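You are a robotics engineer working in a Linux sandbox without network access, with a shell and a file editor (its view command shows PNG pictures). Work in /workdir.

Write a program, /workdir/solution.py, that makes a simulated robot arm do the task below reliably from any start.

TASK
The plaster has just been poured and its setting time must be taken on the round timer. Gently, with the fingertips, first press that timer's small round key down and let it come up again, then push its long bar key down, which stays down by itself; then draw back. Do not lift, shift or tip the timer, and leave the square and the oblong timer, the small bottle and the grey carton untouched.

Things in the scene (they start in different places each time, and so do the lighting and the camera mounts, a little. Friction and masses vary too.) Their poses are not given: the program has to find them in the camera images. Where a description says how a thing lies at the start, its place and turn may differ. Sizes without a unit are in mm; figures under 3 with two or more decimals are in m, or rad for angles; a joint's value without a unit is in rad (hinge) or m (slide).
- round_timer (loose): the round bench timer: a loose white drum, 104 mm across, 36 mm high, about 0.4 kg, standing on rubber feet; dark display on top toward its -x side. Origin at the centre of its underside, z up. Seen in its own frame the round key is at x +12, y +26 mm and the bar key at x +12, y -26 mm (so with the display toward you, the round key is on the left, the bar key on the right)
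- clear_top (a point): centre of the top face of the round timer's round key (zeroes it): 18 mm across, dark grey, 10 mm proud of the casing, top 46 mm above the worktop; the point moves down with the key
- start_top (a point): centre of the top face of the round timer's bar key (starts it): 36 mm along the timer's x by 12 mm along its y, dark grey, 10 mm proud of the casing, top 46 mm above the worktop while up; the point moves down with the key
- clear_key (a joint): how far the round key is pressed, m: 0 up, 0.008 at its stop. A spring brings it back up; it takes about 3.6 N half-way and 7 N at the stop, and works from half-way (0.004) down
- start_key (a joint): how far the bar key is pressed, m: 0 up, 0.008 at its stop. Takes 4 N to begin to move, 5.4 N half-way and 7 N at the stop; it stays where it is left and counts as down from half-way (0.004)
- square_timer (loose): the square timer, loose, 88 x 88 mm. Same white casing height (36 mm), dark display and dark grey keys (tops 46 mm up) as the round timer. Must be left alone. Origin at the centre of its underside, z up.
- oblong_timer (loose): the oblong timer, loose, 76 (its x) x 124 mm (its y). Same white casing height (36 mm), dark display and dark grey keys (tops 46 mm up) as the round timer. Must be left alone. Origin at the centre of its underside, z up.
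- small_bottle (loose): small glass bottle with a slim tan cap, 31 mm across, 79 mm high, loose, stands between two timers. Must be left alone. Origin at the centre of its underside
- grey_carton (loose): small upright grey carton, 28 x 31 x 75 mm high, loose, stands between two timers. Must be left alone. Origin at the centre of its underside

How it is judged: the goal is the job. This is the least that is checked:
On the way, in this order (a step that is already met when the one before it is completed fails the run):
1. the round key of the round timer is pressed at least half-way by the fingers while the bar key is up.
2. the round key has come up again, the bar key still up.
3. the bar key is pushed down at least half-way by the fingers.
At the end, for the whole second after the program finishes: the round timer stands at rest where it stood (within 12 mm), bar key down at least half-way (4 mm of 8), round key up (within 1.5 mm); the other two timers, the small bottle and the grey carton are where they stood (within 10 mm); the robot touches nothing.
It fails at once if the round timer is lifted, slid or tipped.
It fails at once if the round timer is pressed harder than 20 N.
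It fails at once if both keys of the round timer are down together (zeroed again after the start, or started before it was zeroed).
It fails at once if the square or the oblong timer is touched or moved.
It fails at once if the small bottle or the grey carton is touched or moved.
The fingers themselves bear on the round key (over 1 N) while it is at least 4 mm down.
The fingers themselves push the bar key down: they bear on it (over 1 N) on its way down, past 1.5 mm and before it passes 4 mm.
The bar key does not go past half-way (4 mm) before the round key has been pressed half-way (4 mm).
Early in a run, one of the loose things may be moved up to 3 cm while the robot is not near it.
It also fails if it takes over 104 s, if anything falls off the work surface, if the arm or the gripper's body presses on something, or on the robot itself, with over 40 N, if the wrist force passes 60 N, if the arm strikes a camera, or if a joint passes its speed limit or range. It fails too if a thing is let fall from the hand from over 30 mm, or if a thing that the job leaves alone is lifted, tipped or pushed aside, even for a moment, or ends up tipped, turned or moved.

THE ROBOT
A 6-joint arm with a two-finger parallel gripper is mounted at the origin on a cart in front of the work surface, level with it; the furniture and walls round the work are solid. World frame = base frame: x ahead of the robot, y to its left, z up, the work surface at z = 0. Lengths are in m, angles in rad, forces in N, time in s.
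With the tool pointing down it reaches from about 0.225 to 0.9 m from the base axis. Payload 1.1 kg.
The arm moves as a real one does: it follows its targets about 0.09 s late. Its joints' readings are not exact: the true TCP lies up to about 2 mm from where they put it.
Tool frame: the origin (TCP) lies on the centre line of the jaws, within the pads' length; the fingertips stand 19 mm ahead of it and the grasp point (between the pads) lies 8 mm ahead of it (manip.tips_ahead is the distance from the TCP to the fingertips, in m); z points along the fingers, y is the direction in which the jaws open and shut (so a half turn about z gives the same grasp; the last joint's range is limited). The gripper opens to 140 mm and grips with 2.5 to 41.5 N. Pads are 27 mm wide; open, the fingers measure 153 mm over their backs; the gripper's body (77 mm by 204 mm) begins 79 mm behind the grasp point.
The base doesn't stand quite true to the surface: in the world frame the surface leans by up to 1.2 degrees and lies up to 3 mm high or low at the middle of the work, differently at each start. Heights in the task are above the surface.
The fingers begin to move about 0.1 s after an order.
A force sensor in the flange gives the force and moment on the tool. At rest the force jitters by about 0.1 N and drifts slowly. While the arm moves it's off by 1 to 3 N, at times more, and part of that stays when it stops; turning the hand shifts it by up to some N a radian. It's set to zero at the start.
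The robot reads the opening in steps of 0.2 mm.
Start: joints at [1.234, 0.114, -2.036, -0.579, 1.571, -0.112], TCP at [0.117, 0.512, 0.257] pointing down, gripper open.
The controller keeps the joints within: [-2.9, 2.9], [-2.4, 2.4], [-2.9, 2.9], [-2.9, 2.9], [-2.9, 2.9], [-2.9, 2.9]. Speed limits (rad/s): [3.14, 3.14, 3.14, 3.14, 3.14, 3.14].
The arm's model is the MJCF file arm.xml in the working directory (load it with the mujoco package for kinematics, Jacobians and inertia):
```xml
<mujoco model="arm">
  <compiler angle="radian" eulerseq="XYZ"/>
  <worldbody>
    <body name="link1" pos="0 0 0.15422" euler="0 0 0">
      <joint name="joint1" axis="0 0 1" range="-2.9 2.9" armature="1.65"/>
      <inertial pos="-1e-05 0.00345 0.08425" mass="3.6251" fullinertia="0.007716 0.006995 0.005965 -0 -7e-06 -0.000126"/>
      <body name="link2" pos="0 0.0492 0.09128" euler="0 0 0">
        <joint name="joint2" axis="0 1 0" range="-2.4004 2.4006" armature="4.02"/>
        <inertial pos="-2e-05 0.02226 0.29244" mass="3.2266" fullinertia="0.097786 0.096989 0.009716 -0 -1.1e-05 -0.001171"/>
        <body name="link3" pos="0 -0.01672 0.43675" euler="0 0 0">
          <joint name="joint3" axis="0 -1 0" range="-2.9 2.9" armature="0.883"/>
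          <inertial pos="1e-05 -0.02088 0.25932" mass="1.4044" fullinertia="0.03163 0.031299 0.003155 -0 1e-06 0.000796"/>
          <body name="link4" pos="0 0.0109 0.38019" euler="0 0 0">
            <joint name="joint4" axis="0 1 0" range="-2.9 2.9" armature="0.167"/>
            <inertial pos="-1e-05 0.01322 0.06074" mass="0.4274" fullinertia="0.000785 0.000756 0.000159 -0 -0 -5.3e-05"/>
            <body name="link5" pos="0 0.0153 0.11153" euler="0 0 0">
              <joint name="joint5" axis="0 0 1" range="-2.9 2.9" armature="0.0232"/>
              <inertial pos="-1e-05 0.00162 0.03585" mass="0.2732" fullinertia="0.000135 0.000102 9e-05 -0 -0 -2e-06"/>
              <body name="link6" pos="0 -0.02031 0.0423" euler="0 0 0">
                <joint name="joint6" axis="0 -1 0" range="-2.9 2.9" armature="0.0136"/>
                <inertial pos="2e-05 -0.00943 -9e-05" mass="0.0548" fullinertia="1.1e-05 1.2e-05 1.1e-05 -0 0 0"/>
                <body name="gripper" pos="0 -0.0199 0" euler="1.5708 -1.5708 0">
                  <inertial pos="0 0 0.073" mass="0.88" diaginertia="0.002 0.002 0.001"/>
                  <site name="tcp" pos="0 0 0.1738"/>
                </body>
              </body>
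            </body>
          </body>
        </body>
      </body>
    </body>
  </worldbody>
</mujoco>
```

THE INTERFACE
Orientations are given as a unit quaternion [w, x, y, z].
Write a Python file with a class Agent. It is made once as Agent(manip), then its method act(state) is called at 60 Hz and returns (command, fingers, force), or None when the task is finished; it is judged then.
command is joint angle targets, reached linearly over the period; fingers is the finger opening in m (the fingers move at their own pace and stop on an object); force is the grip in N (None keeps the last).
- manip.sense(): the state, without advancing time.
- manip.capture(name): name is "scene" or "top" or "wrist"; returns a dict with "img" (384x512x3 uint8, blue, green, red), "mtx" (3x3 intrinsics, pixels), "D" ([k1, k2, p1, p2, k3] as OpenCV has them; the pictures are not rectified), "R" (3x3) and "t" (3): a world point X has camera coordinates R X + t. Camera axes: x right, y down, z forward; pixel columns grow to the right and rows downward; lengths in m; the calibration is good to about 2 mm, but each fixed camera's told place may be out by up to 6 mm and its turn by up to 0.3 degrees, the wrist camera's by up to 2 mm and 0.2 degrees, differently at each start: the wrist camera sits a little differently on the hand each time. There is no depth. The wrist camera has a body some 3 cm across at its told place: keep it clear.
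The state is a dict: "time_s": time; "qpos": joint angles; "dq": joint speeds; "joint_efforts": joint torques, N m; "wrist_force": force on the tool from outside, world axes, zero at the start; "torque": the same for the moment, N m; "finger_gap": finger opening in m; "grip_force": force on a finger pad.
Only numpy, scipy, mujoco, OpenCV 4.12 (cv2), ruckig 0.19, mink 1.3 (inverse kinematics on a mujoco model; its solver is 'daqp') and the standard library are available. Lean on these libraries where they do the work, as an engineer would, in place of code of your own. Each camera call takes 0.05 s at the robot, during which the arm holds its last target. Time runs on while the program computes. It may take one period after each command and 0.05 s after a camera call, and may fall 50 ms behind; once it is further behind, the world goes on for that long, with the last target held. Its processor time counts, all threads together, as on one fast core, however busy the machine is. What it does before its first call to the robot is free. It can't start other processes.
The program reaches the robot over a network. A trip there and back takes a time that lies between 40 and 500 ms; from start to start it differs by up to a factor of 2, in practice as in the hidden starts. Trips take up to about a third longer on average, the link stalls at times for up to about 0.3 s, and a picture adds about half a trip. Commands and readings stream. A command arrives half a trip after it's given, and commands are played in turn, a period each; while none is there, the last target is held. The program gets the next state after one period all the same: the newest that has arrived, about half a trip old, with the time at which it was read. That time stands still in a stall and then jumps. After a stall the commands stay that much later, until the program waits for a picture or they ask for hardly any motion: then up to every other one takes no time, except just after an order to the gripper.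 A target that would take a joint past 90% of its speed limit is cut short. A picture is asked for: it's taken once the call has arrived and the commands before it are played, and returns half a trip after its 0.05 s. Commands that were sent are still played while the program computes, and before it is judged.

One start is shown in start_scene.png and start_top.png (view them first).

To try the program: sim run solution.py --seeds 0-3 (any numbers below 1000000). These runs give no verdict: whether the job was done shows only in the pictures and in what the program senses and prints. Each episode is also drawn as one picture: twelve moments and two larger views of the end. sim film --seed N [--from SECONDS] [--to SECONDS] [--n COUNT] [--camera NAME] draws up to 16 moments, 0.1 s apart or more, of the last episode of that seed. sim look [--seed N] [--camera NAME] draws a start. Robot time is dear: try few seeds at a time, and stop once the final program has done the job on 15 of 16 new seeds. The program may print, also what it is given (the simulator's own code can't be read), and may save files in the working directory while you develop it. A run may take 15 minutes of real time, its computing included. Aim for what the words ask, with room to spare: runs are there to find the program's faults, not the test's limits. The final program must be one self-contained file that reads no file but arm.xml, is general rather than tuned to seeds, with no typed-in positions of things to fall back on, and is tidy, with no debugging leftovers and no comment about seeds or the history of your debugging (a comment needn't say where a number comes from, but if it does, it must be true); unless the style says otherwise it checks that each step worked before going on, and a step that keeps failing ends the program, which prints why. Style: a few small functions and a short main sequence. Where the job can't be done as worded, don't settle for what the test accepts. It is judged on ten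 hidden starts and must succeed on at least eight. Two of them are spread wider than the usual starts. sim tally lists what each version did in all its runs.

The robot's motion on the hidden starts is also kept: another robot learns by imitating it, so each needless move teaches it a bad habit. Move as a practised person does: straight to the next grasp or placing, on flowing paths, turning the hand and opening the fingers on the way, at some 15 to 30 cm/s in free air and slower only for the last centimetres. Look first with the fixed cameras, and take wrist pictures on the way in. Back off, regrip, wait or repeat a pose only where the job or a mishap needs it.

View /workdir/start_scene.png

View /workdir/start_top.png

```bash
cd /workdir; ls -la; cat arm.xml | head -5; sim --help; sim run --help; sim look --help; sim film --help; nproc
```

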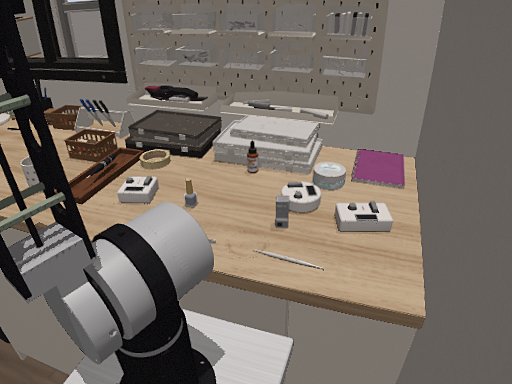

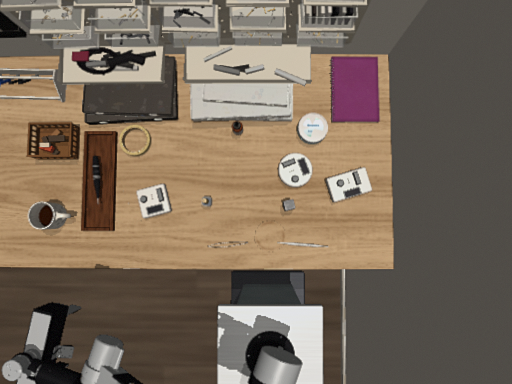

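```text
total 572
drwxr-xr-x  3 agent agent   4096 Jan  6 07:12 .
drwxr-xr-x 23 root  root    4096 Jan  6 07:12 ..
-rw-r--r--  1 agent agent   2071 Jan  1  1970 arm.xml
drwxr-xr-x  2 agent agent   4096 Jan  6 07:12 pics
-rw-r--r--  1 agent agent 297489 Jan  1  1970 start_scene.png
-rw-r--r--  1 agent agent 266866 Jan  1  1970 start_top.png
<mujoco model="arm">
  <compiler angle="radian" eulerseq="XYZ"/>
  <worldbody>
    <body name="link1" pos="0 0 0.15422" euler="0 0 0">
      <joint name="joint1" axis="0 0 1" range="-2.9 2.9" armature="1.65"/>
usage: sim [-h] {run,look,film,tally} ...

positional arguments:
  {run,look,film,tally}

options:
  -h, --help            show this help message and exit
usage: sim run [-h] [--seeds SEEDS] [--film] program

positional arguments:
  program

options:
  -h, --help     show this help message and exit
  --seeds SEEDS
  --film
usage: sim look [-h] [--seed SEED] [--camera CAMERA]

options:
  -h, --help       show this help message and exit
  --seed SEED
  --camera CAMERA
usage: sim film [-h] [--seed SEED] [--from START] [--to STOP] [--n N]
                [--camera CAMERA]

options:
  -h, --help       show this help message and exit
  --seed SEED
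  --from START
  --to STOP
  --n N
  --camera CAMERA
4
```

```bash
cd /workdir; for s in 1 2 3; do sim look --seed $s --camera top; done; sim look --seed 1 --camera wrist; sim look --seed 1;  ls pics; sim tally
```

```text
picture: /workdir/pics/look_1.png
picture: /workdir/pics/look_2.png
picture: /workdir/pics/look_3.png
picture: /workdir/pics/look_4.png
picture: /workdir/pics/look_5.png
look_1.png
look_2.png
look_3.png
look_4.png
look_5.png
no runs yet
```

View /workdir/pics/look_1.png

View /workdir/pics/look_2.png

View /workdir/pics/look_3.png

View /workdir/pics/look_4.png

View /workdir/pics/look_5.png

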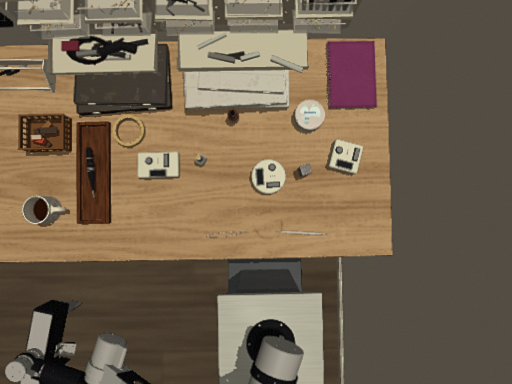

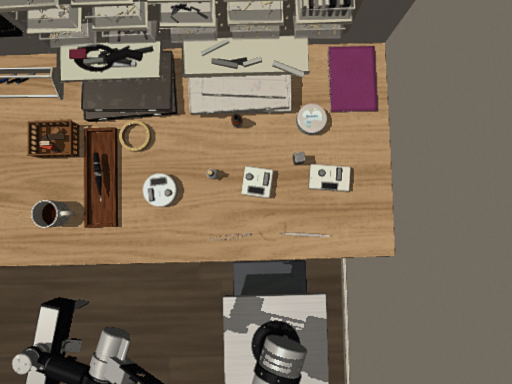

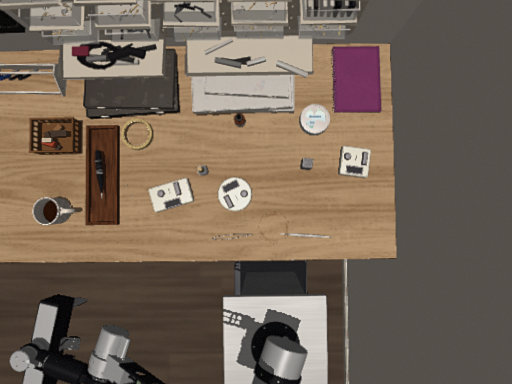

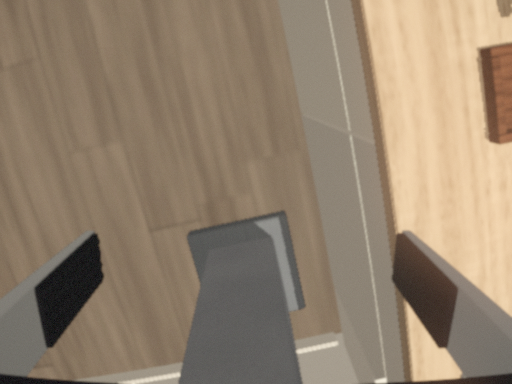

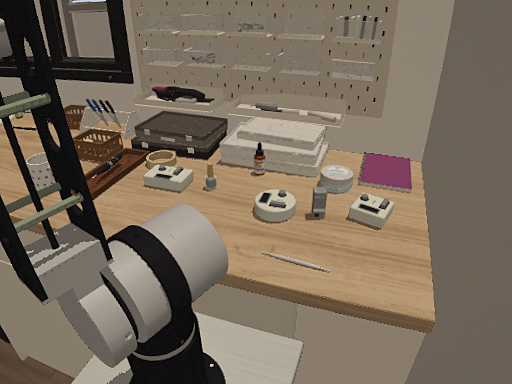

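```bash
cd /workdir; mkdir -p data; cat > probe.py <<'E'
import numpy as np, pickle, time, os
class Agent:
    def __init__(s, m):
        s.m=m
    def act(s, st):
        d={n:s.m.capture(n) for n in ("top","scene","wrist")}
        d['st']=st
        k=len(os.listdir('data'))
        pickle.dump(d,open(f'data/p_{time.time():.3f}_{os.getpid()}.pkl','wb'))
        np.set_printoptions(precision=4,suppress=True)
        print(st, s.m.tips_ahead, [a for a in dir(s.m) if a[0]!='_'], s.m.sense()['time_s'])
        for n in ("top","scene","wrist"):
            c=d[n]; print(n,c.keys(),c['mtx'].ravel(),c['D'],'\n',c['R'].ravel(),-c['R'].T@c['t'])
        return None
E
sim run probe.py --seeds 0-5; ls data
```

```text
seed 0: ran (2.91 s)
  peaks (forces smoothed over 0.04 s; joint_speed as a share of its limit): {'wrist_N': 0.02, 'joint_speed': 0.0}
  printed:
    {'time_s': 0.0, 'qpos': array([ 1.234 ,  0.1145, -2.037 , -0.5778,  1.5708, -0.112 ]), 'dq': array([ 0.0002, -0.0001, -0.0009,  0.    , -0.0003,  0.    ]), 'joint_efforts': array([ -0.0011, -12.8221,  10.1887,  -2.1613,  -0.0153,   0.009 ]), 'wrist_force': array([0., 0., 0.]), 'torque': array([-0.0001, -0.0011,  0.0007]), 'grip_force': 0.0, 'finger_gap': 0.139664} 0.019 ['MotionError', 'capture', 'sense', 'tips_ahead'] 1.4333
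    top dict_keys(['img', 'mtx', 'D', 'R', 't']) [447.9873   0.     259.6728   0.     447.9873 186.9586   0.       0.
       1.    ] [-0.0529  0.      0.      0.      0.    ] 
     [ 0.0027 -1.     -0.0096 -0.9981 -0.0021 -0.0618  0.0618  0.0097 -0.998 ] [0.4213 0.0351 1.3746]
    scene dict_keys(['img', 'mtx', 'D', 'R', 't']) [369.1805   0.     257.1712   0.     369.1805 189.077    0.       0.
       1.    ] [-0.1183  0.      0.      0.      0.    ] 
     [ 0.3052 -0.9515 -0.0391 -0.4963 -0.1239 -0.8593  0.8128  0.2817 -0.51  ] [-0.2591 -0.2399  0.5206]
    wrist dict_keys(['img', 'mtx', 'D', 'R', 't']) [395.9419   0.     254.979    0.     395.9419 194.9381   0.       0.
       1.    ] [-0.1243  0.      0.      0.      0.    ] 
     [ 0.9745 -0.2242 -0.0006 -0.2161 -0.94    0.2639 -0.0597 -0.257  -0.9646] [0.1362 0.5853 0.4094]
seed 1: ran (3.53 s)
  peaks (forces smoothed over 0.04 s; joint_speed as a share of its limit): {'wrist_N': 0.02, 'joint_speed': 0.0}
  printed:
    {'time_s': 0.0, 'qpos': array([ 1.234 ,  0.1138, -2.037 , -0.5778,  1.5708, -0.112 ]), 'dq': array([-0.    ,  0.    , -0.0011, -0.0001,  0.0004,  0.0006]), 'joint_efforts': array([ -0.2009, -14.4946,  10.3074,  -2.1731,  -0.0005,   0.021 ]), 'wrist_force': array([0., 0., 0.]), 'torque': array([0.0125, 0.0083, 0.0047]), 'grip_force': 0.0, 'finger_gap': 0.139664} 0.019 ['MotionError', 'capture', 'sense', 'tips_ahead'] 2.0083
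    top dict_keys(['img', 'mtx', 'D', 'R', 't']) [447.9873   0.     259.6728   0.     447.9873 186.9586   0.       0.
       1.    ] [-0.0529  0.      0.      0.      0.    ] 
     [-0.0192 -0.9998  0.0073 -0.9996  0.019  -0.0212  0.021  -0.0077 -0.9997] [0.4432 0.0412 1.3682]
    scene dict_keys(['img', 'mtx', 'D', 'R', 't']) [369.1805   0.     257.1712   0.     369.1805 189.077    0.       0.
       1.    ] [-0.1183  0.      0.      0.      0.    ] 
     [ 0.323  -0.9463 -0.009  -0.4957 -0.1611 -0.8534  0.8062  0.2801 -0.5212] [-0.2344 -0.2151  0.5356]
    wrist dict_keys(['img', 'mtx', 'D', 'R', 't']) [395.9419   0.     254.979    0.     395.9419 194.9381   0.       0.
       1.    ] [-0.1243  0.      0.      0.      0.    ] 
     [ 0.9745 -0.2242 -0.0005 -0.2161 -0.9402  0.2632 -0.0595 -0.2564 -0.9647] [0.1361 0.5852 0.4098]
seed 2: ran (3.67 s)
  peaks (forces smoothed over 0.04 s; joint_speed as a share of its limit): {'wrist_N': 0.02, 'joint_speed': 0.0}
  printed:
    {'time_s': 0.0, 'qpos': array([ 1.234 ,  0.1145, -2.037 , -0.5778,  1.5708, -0.112 ]), 'dq': array([-0.0001, -0.0001,  0.0006,  0.0006,  0.0008, -0.0004]), 'joint_efforts': array([  0.0472, -12.9334,  10.1599,  -2.1583,  -0.0109,  -0.0165]), 'wrist_force': array([0., 0., 0.]), 'torque': array([-0.0002,  0.0018,  0.0014]), 'grip_force': 0.0, 'finger_gap': 0.139664} 0.019 ['MotionError', 'capture', 'sense', 'tips_ahead'] 2.125
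    top dict_keys(['img', 'mtx', 'D', 'R', 't']) [447.9873   0.     259.6728   0.     447.9873 186.9586   0.       0.
       1.    ] [-0.0529  0.      0.      0.      0.    ] 
     [-0.0294 -0.9994 -0.0186 -0.9976  0.0305 -0.0627  0.0632  0.0167 -0.9979] [0.4019 0.0128 1.3951]
    scene dict_keys(['img', 'mtx', 'D', 'R', 't']) [369.1805   0.     257.1712   0.     369.1805 189.077    0.       0.
       1.    ] [-0.1183  0.      0.      0.      0.    ] 
     [ 0.3202 -0.9473 -0.0108 -0.4863 -0.1545 -0.86    0.813   0.2807 -0.5101] [-0.2658 -0.2417  0.5222]
    wrist dict_keys(['img', 'mtx', 'D', 'R', 't']) [395.9419   0.     254.979    0.     395.9419 194.9381   0.       0.
       1.    ] [-0.1243  0.      0.      0.      0.    ] 
     [ 0.9745 -0.2242 -0.0006 -0.2161 -0.94    0.2638 -0.0597 -0.257  -0.9646] [0.1362 0.5854 0.4094]
seed 3: ran (3.53 s)
  peaks (forces smoothed over 0.04 s; joint_speed as a share of its limit): {'wrist_N': 0.03, 'joint_speed': 0.0}
  printed:
    {'time_s': 0.0, 'qpos': array([ 1.234 ,  0.1138, -2.0357, -0.5778,  1.5708, -0.112 ]), 'dq': array([-0.0003,  0.0003, -0.0005,  0.0006, -0.0002, -0.0004]), 'joint_efforts': array([  0.2501, -14.8549,  11.0941,  -2.1376,   0.0165,  -0.0031]), 'wrist_force': array([0., 0., 0.]), 'torque': array([-0.0098,  0.0015,  0.0075]), 'grip_force': 0.0, 'finger_gap': 0.139664} 0.019 ['MotionError', 'capture', 'sense', 'tips_ahead'] 1.9917
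    top dict_keys(['img', 'mtx', 'D', 'R', 't']) [447.9873   0.     259.6728   0.     447.9873 186.9586   0.       0.
       1.    ] [-0.0529  0.      0.      0.      0.    ] 
     [-0.0124 -0.9999 -0.009  -0.9978  0.013  -0.0652  0.0653  0.0082 -0.9978] [0.3945 0.0238 1.387 ]
    scene dict_keys(['img', 'mtx', 'D', 'R', 't']) [369.1805   0.     257.1712   0.     369.1805 189.077    0.       0.
       1.    ] [-0.1183  0.      0.      0.      0.    ] 
     [ 0.3539 -0.935   0.025  -0.4523 -0.1945 -0.8704  0.8186  0.2967 -0.4917] [-0.2648 -0.2257  0.5147]
    wrist dict_keys(['img', 'mtx', 'D', 'R', 't']) [395.9419   0.     254.979    0.     395.9419 194.9381   0.       0.
       1.    ] [-0.1243  0.      0.      0.      0.    ] 
     [ 0.9745 -0.2242 -0.0004 -0.2163 -0.9405  0.262  -0.0591 -0.2552 -0.9651] [0.1363 0.5856 0.4105]
seed 4: ran (2.92 s)
  peaks (forces smoothed over 0.04 s; joint_speed as a share of its limit): {'wrist_N': 0.03, 'joint_speed': 0.0}
  printed:
    {'time_s': 0.0, 'qpos': array([ 1.234 ,  0.1138, -2.037 , -0.5778,  1.5708, -0.112 ]), 'dq': array([-0.0001,  0.0002,  0.0001, -0.0001, -0.0003,  0.0002]), 'joint_efforts': array([ -0.1411, -14.5217,  10.2956,  -2.1684,  -0.039 ,  -0.0127]), 'wrist_force': array([0., 0., 0.]), 'torque': array([ 0.0017, -0.0033,  0.0153]), 'grip_force': 0.0, 'finger_gap': 0.139664} 0.019 ['MotionError', 'capture', 'sense', 'tips_ahead'] 1.4583
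    top dict_keys(['img', 'mtx', 'D', 'R', 't']) [447.9873   0.     259.6728   0.     447.9873 186.9586   0.       0.
       1.    ] [-0.0529  0.      0.      0.      0.    ] 
     [-0.0328 -0.9994  0.0104 -0.9981  0.0322 -0.0529  0.0526 -0.0121 -0.9985] [0.4388 0.0427 1.3676]
    scene dict_keys(['img', 'mtx', 'D', 'R', 't']) [369.1805   0.     257.1712   0.     369.1805 189.077    0.       0.
       1.    ] [-0.1183  0.      0.      0.      0.    ] 
     [ 0.3107 -0.9505  0.0043 -0.5169 -0.1727 -0.8385  0.7977  0.2583 -0.5449] [-0.2414 -0.21    0.5575]
    wrist dict_keys(['img', 'mtx', 'D', 'R', 't']) [395.9419   0.     254.979    0.     395.9419 194.9381   0.       0.
       1.    ] [-0.1243  0.      0.      0.      0.    ] 
     [ 0.9745 -0.2242 -0.0005 -0.2162 -0.9402  0.2632 -0.0595 -0.2564 -0.9647] [0.1361 0.5852 0.4098]
seed 5: ran (3.33 s)
  peaks (forces smoothed over 0.04 s; joint_speed as a share of its limit): {'wrist_N': 0.04, 'joint_speed': 0.0}
  printed:
    {'time_s': 0.0, 'qpos': array([ 1.234 ,  0.1138, -2.037 , -0.5778,  1.5708, -0.112 ]), 'dq': array([ 0.0002,  0.0007, -0.0002, -0.0005,  0.0003, -0.0001]), 'joint_efforts': array([ -0.0098, -14.9406,  10.1271,  -2.1382,  -0.0418,   0.0105]), 'wrist_force': array([0., 0., 0.]), 'torque': array([-0.0147, -0.0052, -0.0013]), 'grip_force': 0.0, 'finger_gap': 0.139664} 0.019 ['MotionError', 'capture', 'sense', 'tips_ahead'] 1.825
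    top dict_keys(['img', 'mtx', 'D', 'R', 't']) [447.9873   0.     259.6728   0.     447.9873 186.9586   0.       0.
       1.    ] [-0.0529  0.      0.      0.      0.    ] 
     [-0.0199 -0.9997 -0.0147 -0.9973  0.0209 -0.0697  0.07    0.0132 -0.9975] [0.3977 0.0142 1.393 ]
    scene dict_keys(['img', 'mtx', 'D', 'R', 't']) [369.1805   0.     257.1712   0.     369.1805 189.077    0.       0.
       1.    ] [-0.1183  0.      0.      0.      0.    ] 
     [ 0.307  -0.9513 -0.0278 -0.4635 -0.124  -0.8774  0.8312  0.2822 -0.479 ] [-0.2522 -0.2154  0.5171]
    wrist dict_keys(['img', 'mtx', 'D', 'R', 't']) [395.9419   0.     254.979    0.     395.9419 194.9381   0.       0.
       1.    ] [-0.1243  0.      0.      0.      0.    ] 
     [ 0.9745 -0.2242 -0.0005 -0.2162 -0.9402  0.2632 -0.0595 -0.2564 -0.9647] [0.1361 0.5852 0.4098]
6 run
p_1799219597.254_973.pkl
p_1799219597.285_976.pkl
p_1799219597.393_975.pkl
p_1799219597.691_971.pkl
p_1799219601.849_1004.pkl
p_1799219602.003_1006.pkl
```

```bash
cd /workdir; cat > rect.py <<'E'
import numpy as np, cv2, pickle, glob
def rect(c,x0,x1,y0,y1,z,res):
    xs=np.arange(x1,x0,-res); ys=np.arange(y1,y0,-res)
    X,Y=np.meshgrid(xs,ys,indexing='ij')
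    P=np.stack([X,Y,np.full_like(X,z)],-1).reshape(-1,3)
    uv=cv2.projectPoints(P,cv2.Rodrigues(c['R'])[0],c['t'],c['mtx'],c['D'])[0].reshape(*X.shape,2).astype(np.float32)
    return cv2.remap(c['img'],uv,None,cv2.INTER_CUBIC)
if __name__=='__main__':
    ims=[rect(pickle.load(open(f,'rb'))['top'],.3,.75,-.4,.5,.036,.001) for f in sorted(glob.glob('data/p_*'))]
    cv2.imwrite('t.png',np.vstack([np.hstack(ims[i:i+2]) for i in (0,2,4)]))
E
python3 rect.py
```

View /workdir/t.png

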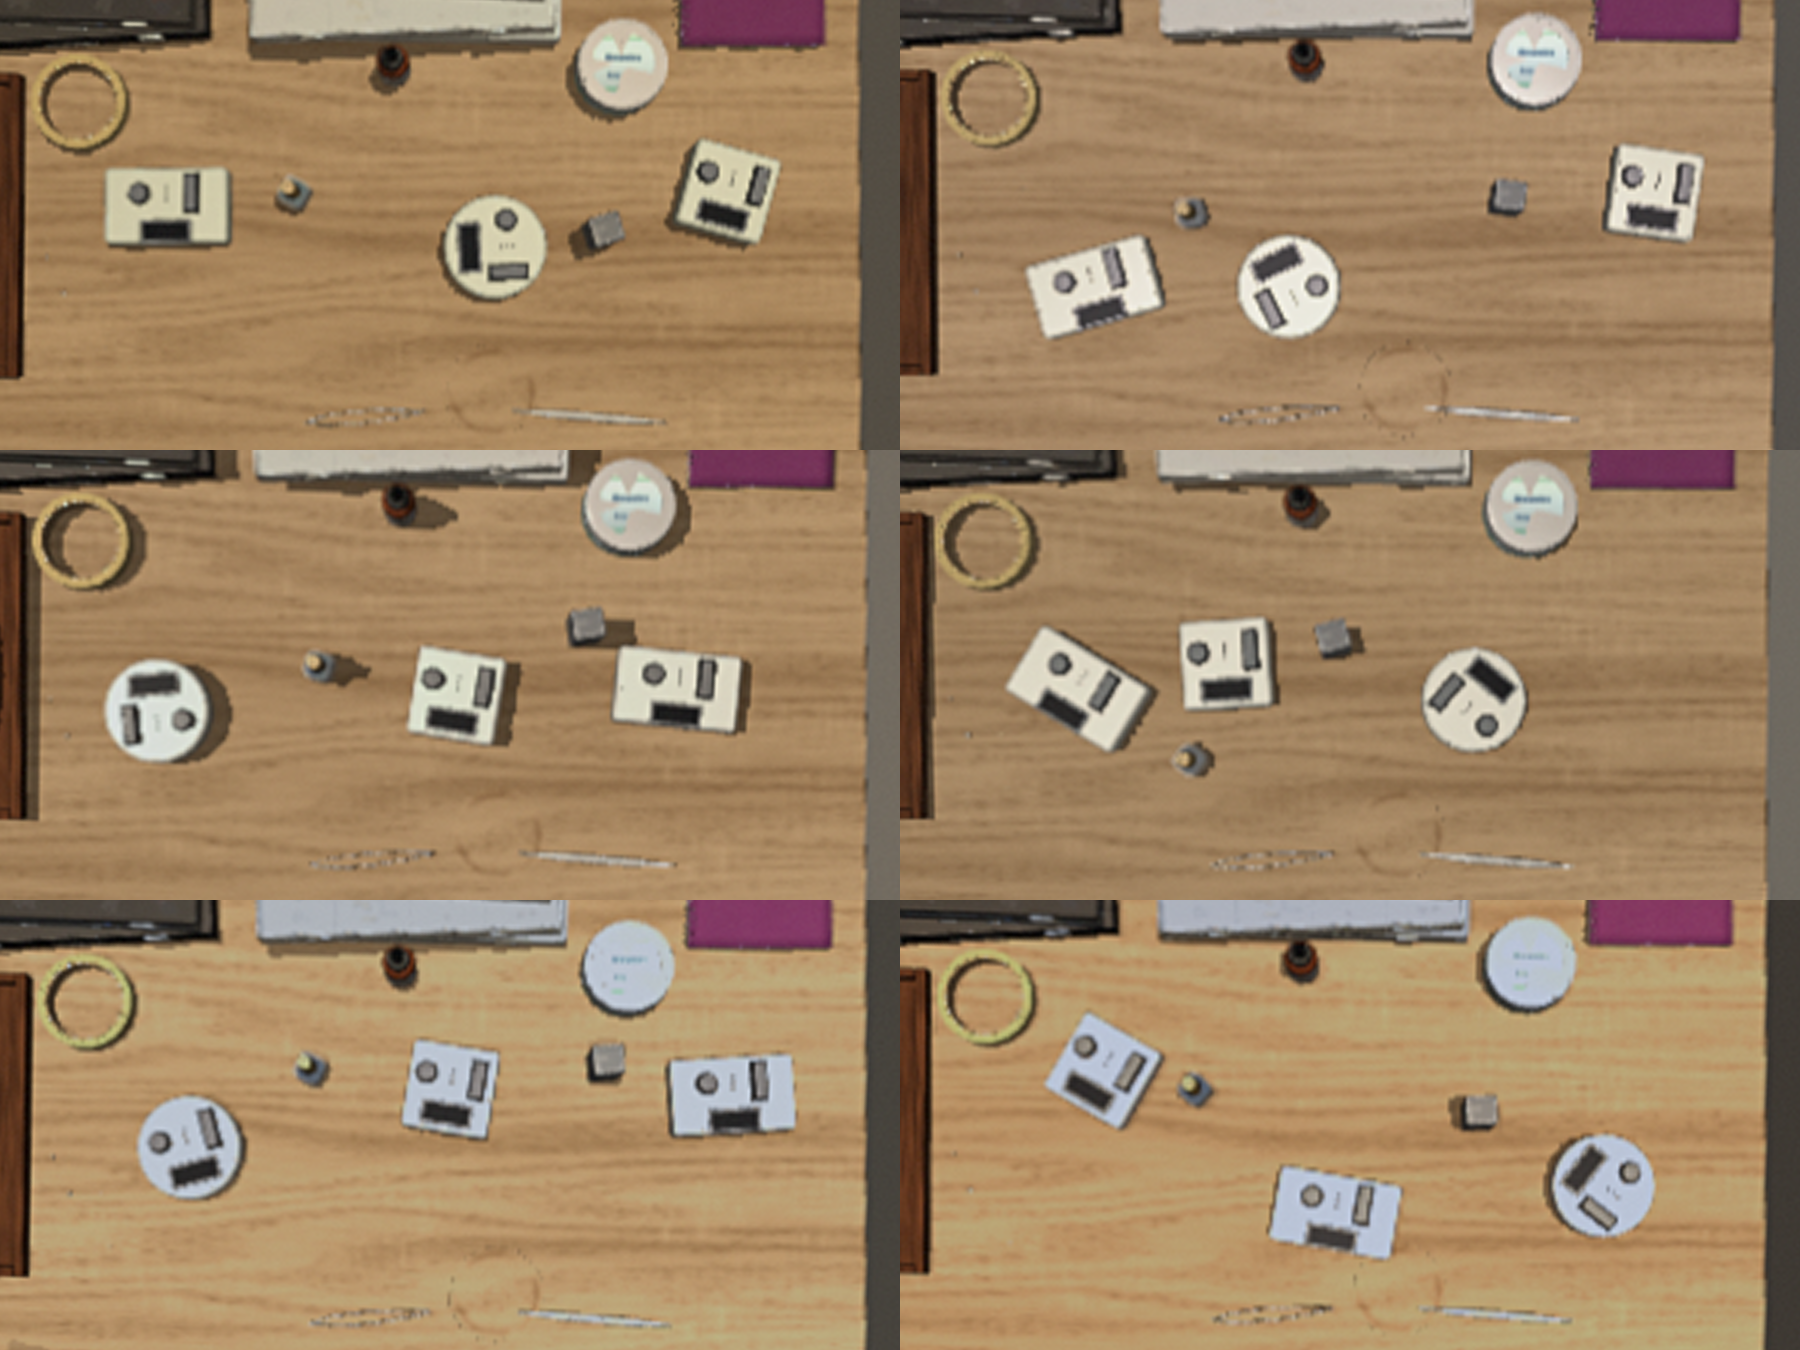

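```bash
cd /workdir; cat > core.py <<'E'
import cv2, mink, mujoco, numpy as np
from scipy.optimize import least_squares
DT=1/60
RADIUS, CASING, KEY_TOP = 0.052,0.036,0.046
ROUND_KEY=np.array([0.012,0.026]); BAR_KEY=np.array([0.012,-0.026])
def project(cam, points):
    pixels = cv2.projectPoints(points.reshape(-1, 3), cv2.Rodrigues(cam["R"])[0], cam["t"], cam["mtx"], cam["D"])[0]
    return pixels.reshape(*points.shape[:-1], 2)
def sample(cam, points):
    blue = cam["img"][..., 0].astype(np.float32)
    return cv2.remap(blue, project(cam, points).astype(np.float32), None, cv2.INTER_LINEAR)
def grid(hx,hy,step):
    return np.stack(np.meshgrid(np.arange(-hx,hx+step/2,step),np.arange(-hy,hy+step/2,step),indexing='ij'),-1)
def rot(a): return np.array([[np.cos(a),-np.sin(a)],[np.sin(a),np.cos(a)]])
def face(yaw,step):
    p=grid(.063,.063,step)@rot(yaw)
    def inside(d): return np.clip(.5-d/step,0,1)
    def box(c,h): return inside((abs(p-c)-h).max(-1))
    disc=inside(np.linalg.norm(p,axis=-1)-RADIUS)
    keys=inside(np.linalg.norm(p-ROUND_KEY,axis=-1)-.010)+box(BAR_KEY,(.019,.007))
    return (.4+.6*disc-.6*keys-.85*box((-.024,0),(.010,.024))).astype(np.float32)
def find(cam,centre,hx,hy,step=.003):
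    xy=grid(hx,hy,step)+centre
    view=sample(cam,np.dstack([xy,np.full(xy.shape[:2],CASING)]))
    yaws=np.radians(np.arange(0,360,8))
    S=np.array([cv2.matchTemplate(view,face(a,step),cv2.TM_CCOEFF_NORMED) for a in yaws])
    m=len(face(0,step))//2; out=[]
    for _ in range(3):
        k,i,j=np.unravel_index(S.argmax(),S.shape); out.append((xy[i+m,j+m],yaws[k],S[k,i,j]))
        S[:,max(i-20,0):i+20,max(j-20,0):j+20]=0
    return out
class Arm:
    def __init__(s):
        s.model=mujoco.MjModel.from_xml_path('arm.xml'); s.cfg=mink.Configuration(s.model); s.meas=mink.Configuration(s.model)
        s.task=mink.FrameTask('tcp','site',1.,1.)
    def fk(s,q):
        s.meas.update(q); T=s.meas.get_transform_frame_to_world('tcp','site'); return T.translation().copy(),T.rotation().as_matrix()
    def ik(s,p,R):
        s.task.set_target(mink.SE3.from_rotation_and_translation(mink.SO3.from_matrix(R),p))
        for _ in range(2): s.cfg.integrate_inplace(mink.solve_ik(s.cfg,[s.task],DT,'daqp',1e-8),DT)
        return s.cfg.q.copy()
E
cat > t1.py <<'E'
from core import *
import glob,pickle,time
np.set_printoptions(precision=3,suppress=True)
for f in sorted(glob.glob('data/p_*')):
    d=pickle.load(open(f,'rb')); t=time.process_time()
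    print([(a,round(np.degrees(b)),round(float(c),2)) for a,b,c in find(d['top'],(.55,0),.33,.6)],time.process_time()-t)
a=Arm(); print(a.fk(d['st']['qpos'])); p,R=a.fk(d['st']['qpos']); c=d['wrist']; print(R.T@(-c['R'].T@c['t']-p))
E
python3 t1.py
```

```text
[(array([0.505, 0.006]), 272, 0.9), (array([ 0.559, -0.228]), 344, 0.72), (array([0.544, 0.333]), 0, 0.55)] 0.11578665399999988
[(array([0.466, 0.111]), 208, 0.89), (array([ 0.556, -0.255]), 352, 0.76), (array([0.463, 0.306]), 16, 0.57)] 0.11447393400000005
[(array([0.49 , 0.345]), 184, 0.91), (array([0.505, 0.045]), 352, 0.75), (array([ 0.511, -0.177]), 352, 0.57)] 0.10264393999999988
[(array([ 0.502, -0.075]), 144, 0.91), (array([0.535, 0.174]), 0, 0.75), (array([0.511, 0.324]), 328, 0.56)] 0.09996217799999996
[(array([0.502, 0.312]), 16, 0.93), (array([0.562, 0.051]), 352, 0.76), (array([ 0.553, -0.231]), 8, 0.53)] 0.10032256799999995
[(array([ 0.466, -0.204]), 232, 0.92), (array([0.58, 0.3 ]), 328, 0.78), (array([0.436, 0.066]), 352, 0.56)] 0.09718047700000021
(array([0.117, 0.511, 0.257]), array([[ 0.223,  0.975, -0.001],
       [ 0.975, -0.223, -0.002],
       [-0.002, -0.   , -1.   ]]))
[ 0.076  0.002 -0.153]
```

```bash
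cd /workdir; (cat core.py; cat <<'E'
import pickle,time
def down(a): return np.array([[np.cos(a),np.sin(a),0],[np.sin(a),-np.cos(a),0],[0,0,-1.]])
class Agent:
    def __init__(s,m): s.m=m; s.arm=Arm(); s.g=s.main(); s.log=[]; s.pics=[]
    def act(s,st):
        s.st=st
        q=next(s.g,None)
        if q is None:
            pickle.dump((s.log,s.pics),open(f'data/w_{time.time():.3f}.pkl','wb')); return None
        s.log.append((st,s.p.copy(),q)); return q,0.,20.
    def move(s,p,a,T):
        p0,a0=s.p,s.a
        for u in np.linspace(0,1,int(T*60)+1)[1:]:
            u=u**3*(10-15*u+6*u*u); s.p=p0+(p-p0)*u; s.a=a0+(a-a0)*u
            yield s.arm.ik(s.p,down(s.a))
    def main(s):
        s.p,R=s.arm.fk(s.st['qpos']); s.a=np.arctan2(R[1,0],R[0,0]); s.arm.cfg.update(s.st['qpos'])
        top=s.m.capture('top'); c,yaw,_=find(top,(.55,0),.33,.6)[0]; s.pics.append((top,c,yaw))
        a=np.arctan2(c[1],c[0]); p=np.r_[c-.045*c/np.linalg.norm(c),.155]
        yield from s.move(p,a,np.linalg.norm(p-s.p)/.2)
        s.pics.append(s.m.capture('wrist')); s.pics.append(s.m.capture('wrist'))
        k=np.r_[c+rot(yaw)@ROUND_KEY,.105]
        yield from s.move(k,a,1.)
        yield from s.move(k-[0,0,.02],a,2.)
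        yield from s.move(s.p,a,1.)
        s.pics.append(s.m.capture('wrist'));s.pics.append(s.m.capture('scene'))
        yield from s.move(k,a,.6)
        yield from s.move(k-[0,0,.02],a,2.)
        yield from s.move(s.p,a,1.)
E
) > probe2.py; sim run probe2.py --seeds 1,4,5
```

```text
seed 1: ran (15.99 s, 0.05 s of it while the program computed)
  peaks (forces smoothed over 0.04 s; joint_speed as a share of its limit): {'wrist_N': 0.89, 'joint_speed': 0.31}
seed 4: ran (13.88 s, 0.06 s of it while the program computed)
  peaks (forces smoothed over 0.04 s; joint_speed as a share of its limit): {'wrist_N': 0.81, 'joint_speed': 0.23}
seed 5: ran (16.42 s)
  peaks (forces smoothed over 0.04 s; joint_speed as a share of its limit): {'wrist_N': 0.92, 'joint_speed': 0.38}
seed 1 drawn, picture: /workdir/pics/film_9_1.png
seed 4 drawn, picture: /workdir/pics/film_9_4.png
seed 5 drawn, picture: /workdir/pics/film_9_5.png
3 run
```

```bash
cd /workdir; python3 -c "import matplotlib; print(1)"; cat > plot.py <<'E'
import numpy as np,cv2
def plot(series,t,w=900,h=260):
    im=np.full((h,w,3),255,np.uint8); lo=min(np.min(s) for s in series); hi=max(np.max(s) for s in series)+1e-9
    for v in np.linspace(lo,hi,6):
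        y=int(h-15-(v-lo)/(hi-lo)*(h-30)); cv2.line(im,(0,y),(w,y),(225,)*3); cv2.putText(im,f'{v:.1f}',(0,y),0,.4,(0,0,0))
    X=lambda x:(x-t[0])/(t[-1]-t[0])*(w-50)+45
    for s in np.arange(np.ceil(t[0]),t[-1]): cv2.line(im,(int(X(s)),0),(int(X(s)),h),(225,)*3); cv2.putText(im,f'{s:.0f}',(int(X(s)),h-2),0,.4,(0,0,0))
    for s,c in zip(series,[(0,0,255),(0,160,0),(255,0,0),(0,0,0)]):
        cv2.polylines(im,[np.c_[X(t),h-15-(s-lo)/(hi-lo)*(h-30)].astype(np.int32)],0,c)
    return im
E
cat > t2.py <<'E'
from core import *; from plot import plot
import glob,pickle
a=Arm(); rows=[];pl=[]
for f in sorted(glob.glob('data/w_*')):
    log,p=pickle.load(open(f,'rb')); rows.append(np.hstack([p[1]['img'],p[3]['img'],p[4]['img']]))
    t=np.array([l[0]['time_s'] for l in log]); F=np.array([l[0]['wrist_force'] for l in log]); P=np.array([a.fk(l[0]['qpos'])[0] for l in log]); C=np.array([l[1] for l in log])
    g=np.array([l[0]['finger_gap'] for l in log]); print(t[np.argmax(g<.001)],g[-1],(P[-1]-C[-1])*1e3, [(-c['R'].T@c['t']) for c in p[1:3]])
    pl.append(np.hstack([plot(F.T,t),plot([P[:,2].clip(0,.16)*1e3,C[:,2].clip(0,.16)*1e3],t)]))
cv2.imwrite('t.png',np.vstack(rows)); cv2.imwrite('u.png',np.vstack(pl))
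E
python3 t2.py
```

View /workdir/t.png

View /workdir/u.png

View /workdir/pics/film_9_1.png

```text
1.6167 0.000516 [-0.06265865  0.12739065  0.03802515] [array([0.52896252, 0.32687491, 0.3084005 ]), array([0.52957556, 0.32678257, 0.30826287])]
1.8917 0.000516 [0.02086664 0.09730021 0.03991807] [array([0.53594365, 0.00455885, 0.30834123]), array([0.53628105, 0.00405328, 0.30821838])]
1.7583 0.000516 [-0.00932355 -0.06416642  0.03964004] [array([ 0.49358579, -0.2181955 ,  0.30833476]), array([ 0.49369566, -0.21867619,  0.30821577])]
Traceback (most recent call last):
  File "<string>", line 1, in <module>
    import matplotlib; print(1)
    ^^^^^^^^^^^^^^^^^
ModuleNotFoundError: No module named 'matplotlib'
```

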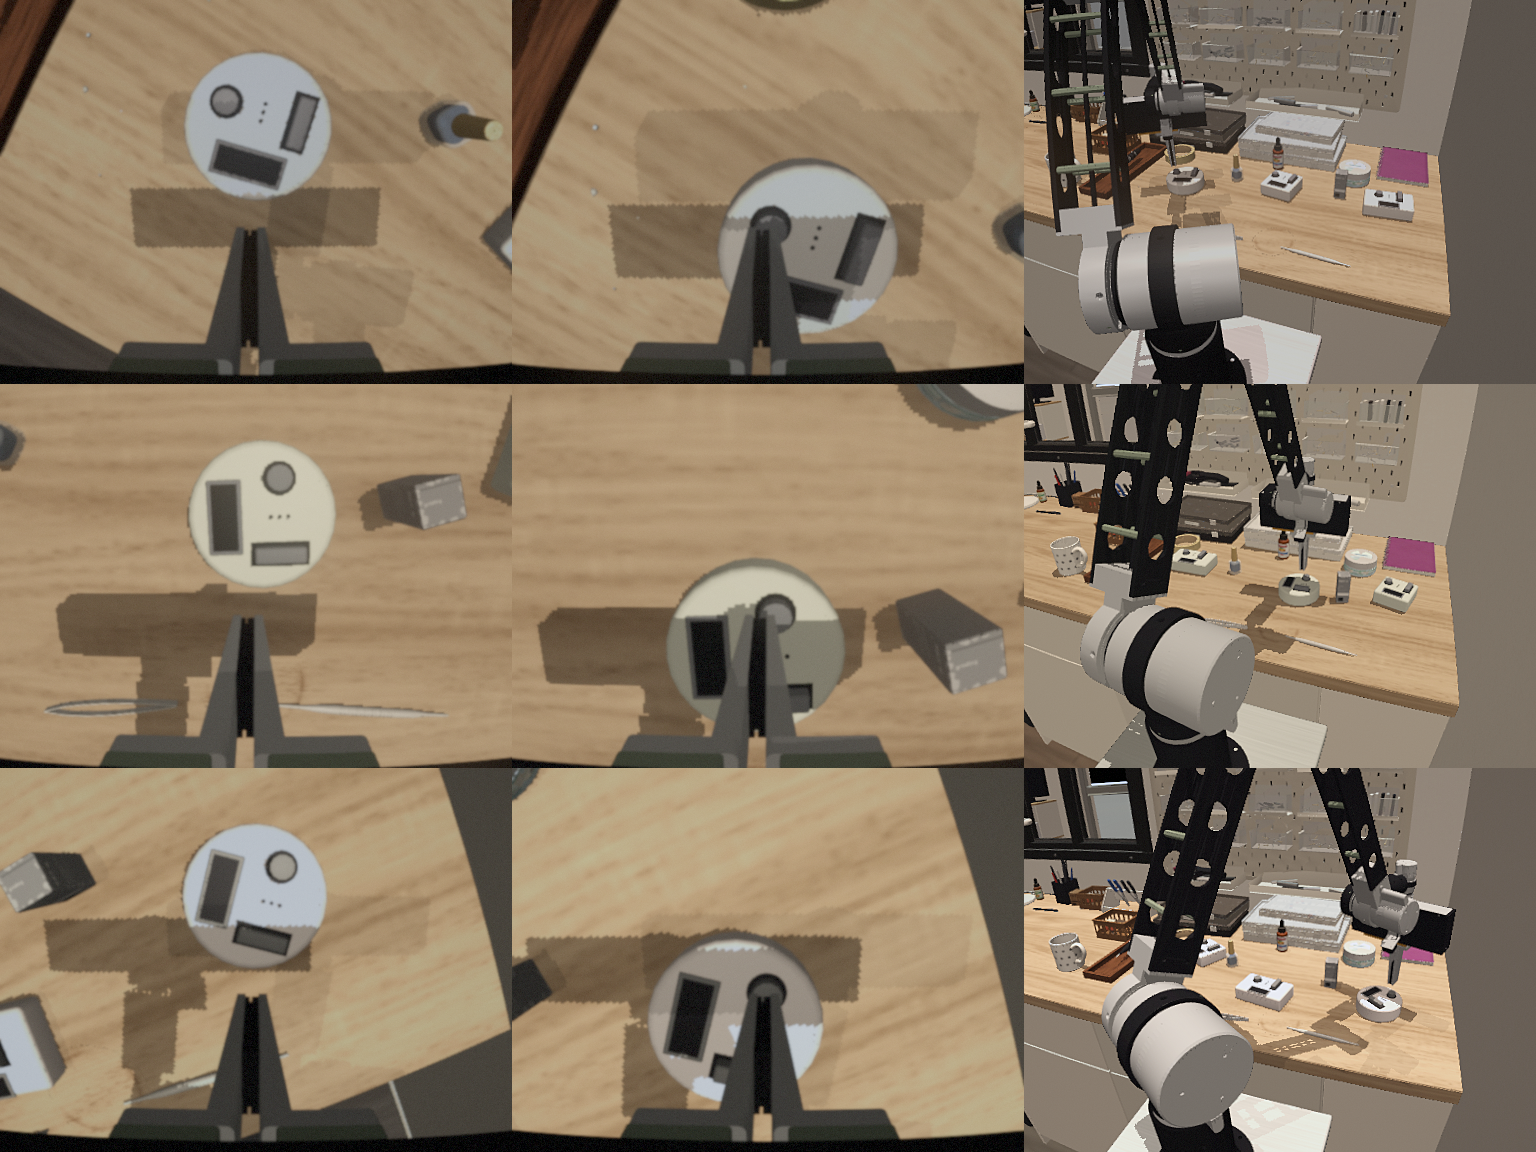

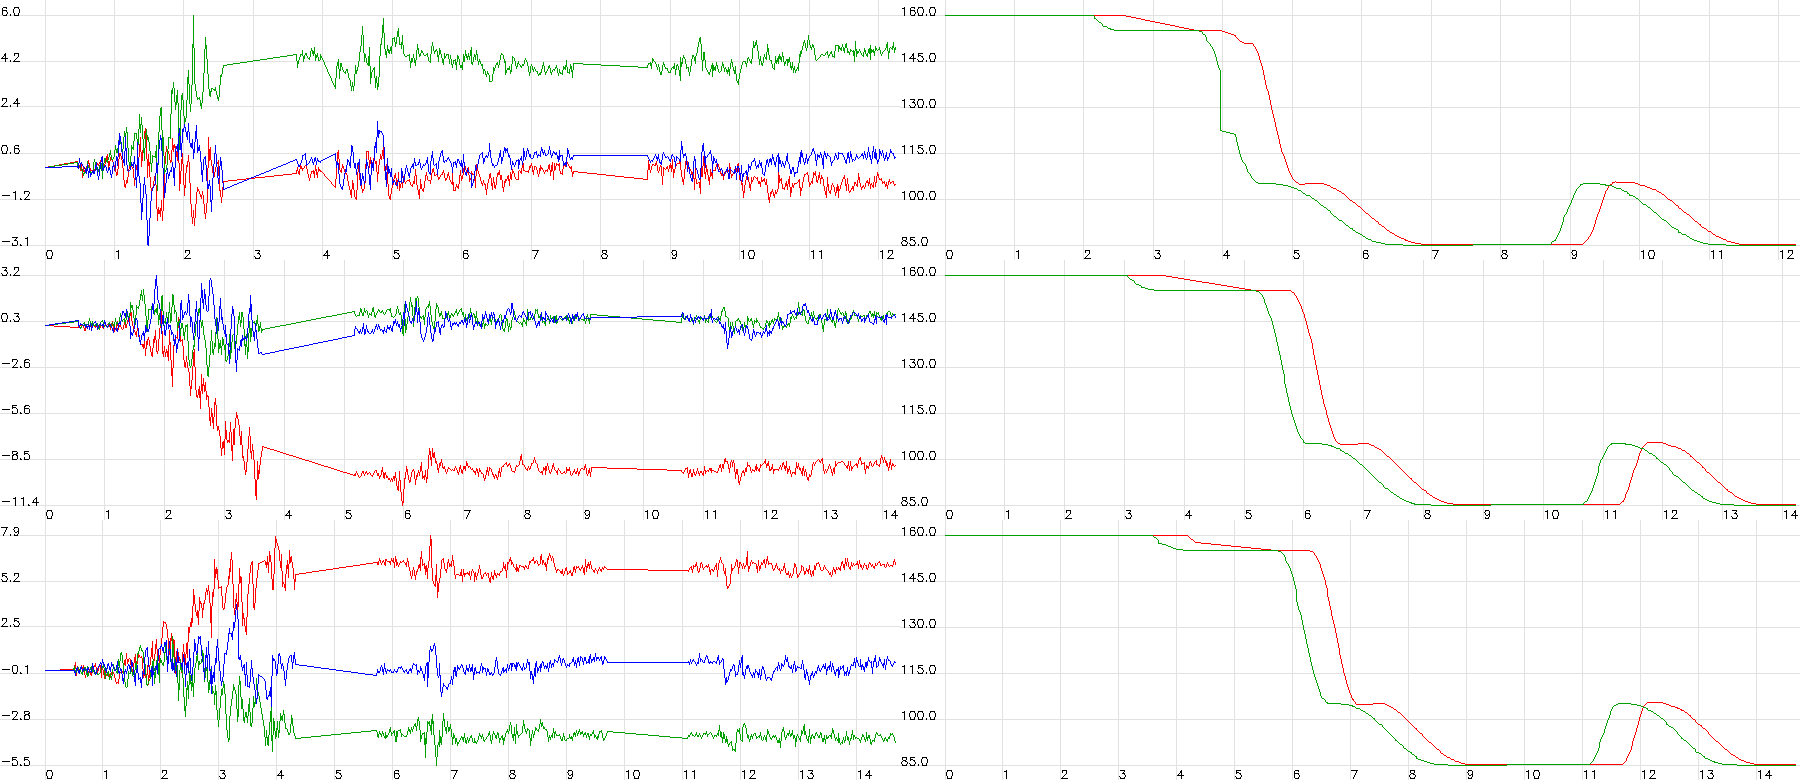

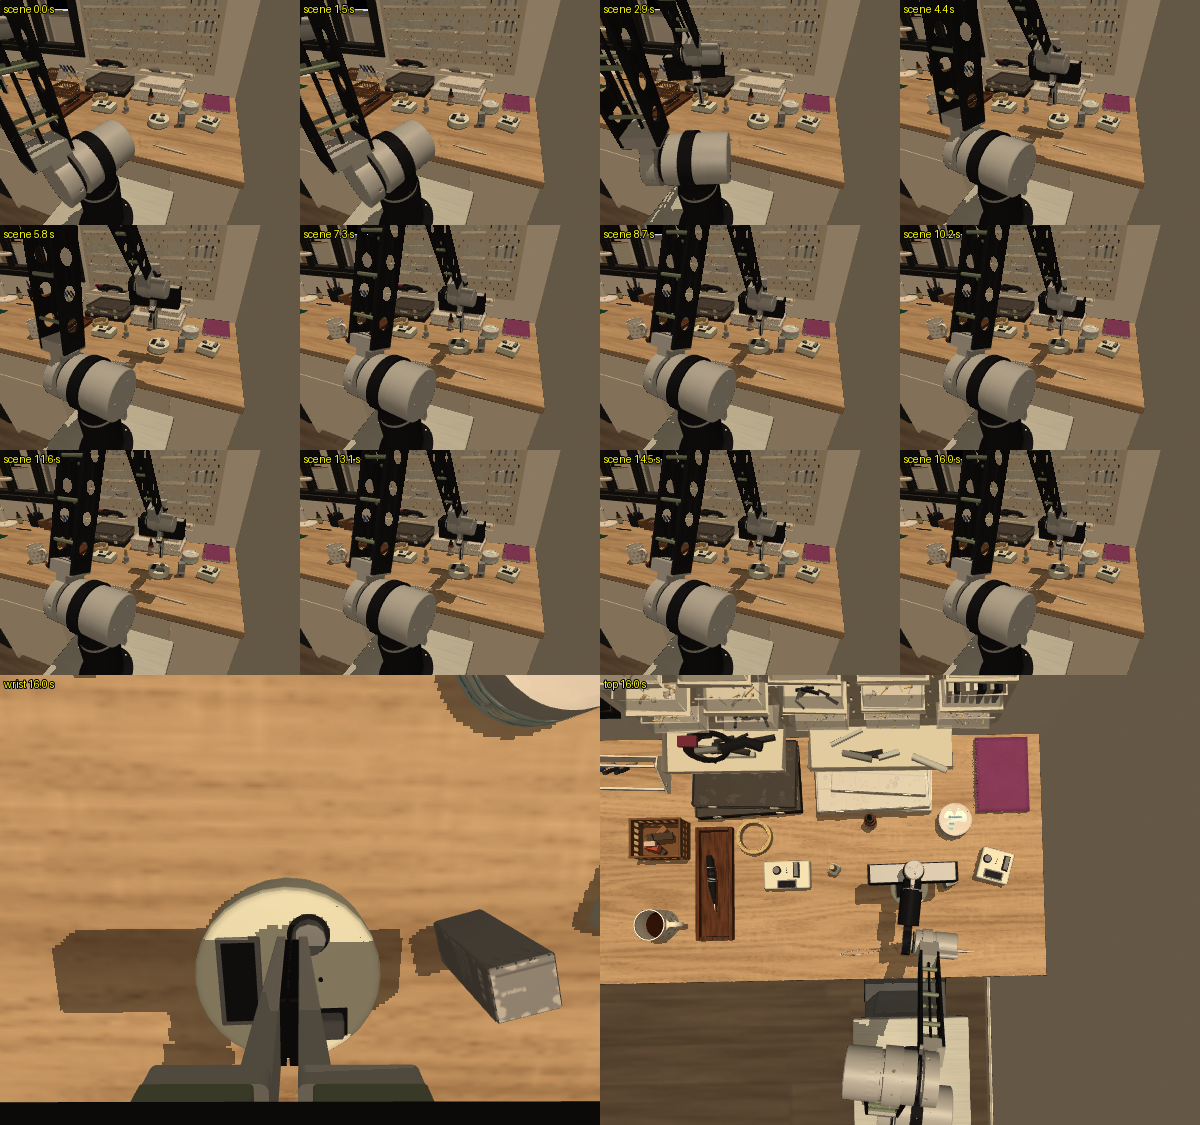

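```bash
cd /workdir; cat > t3.py <<'E'
from core import *; from rect import rect
import glob,pickle
ims=[]
for f in sorted(glob.glob('data/w_*')):
    log,p=pickle.load(open(f,'rb')); r=find(p[1],p[0][1],.111,.111); print(p[0][1:],r[0]); c=r[0][0]
    ims.append(rect(p[1],c[0]-.07,c[0]+.0701,c[1]-.07,c[1]+.0701,.036,.00025))
cv2.imwrite('t.png',np.hstack(ims))
E
python3 t3.py
```

View /workdir/t.png

```text
(array([0.502, 0.312]), np.float64(0.2792526803190927)) (array([0.505, 0.312]), np.float64(0.2792526803190927), np.float32(0.8541896))
(array([0.505, 0.006]), np.float64(4.747295565424577)) (array([5.08000000e-01, 6.52256027e-16]), np.float64(4.747295565424577), np.float32(0.8510024))
(array([ 0.466, -0.204]), np.float64(4.049163864626845)) (array([ 0.469, -0.207]), np.float64(4.049163864626845), np.float32(0.7244181))
```

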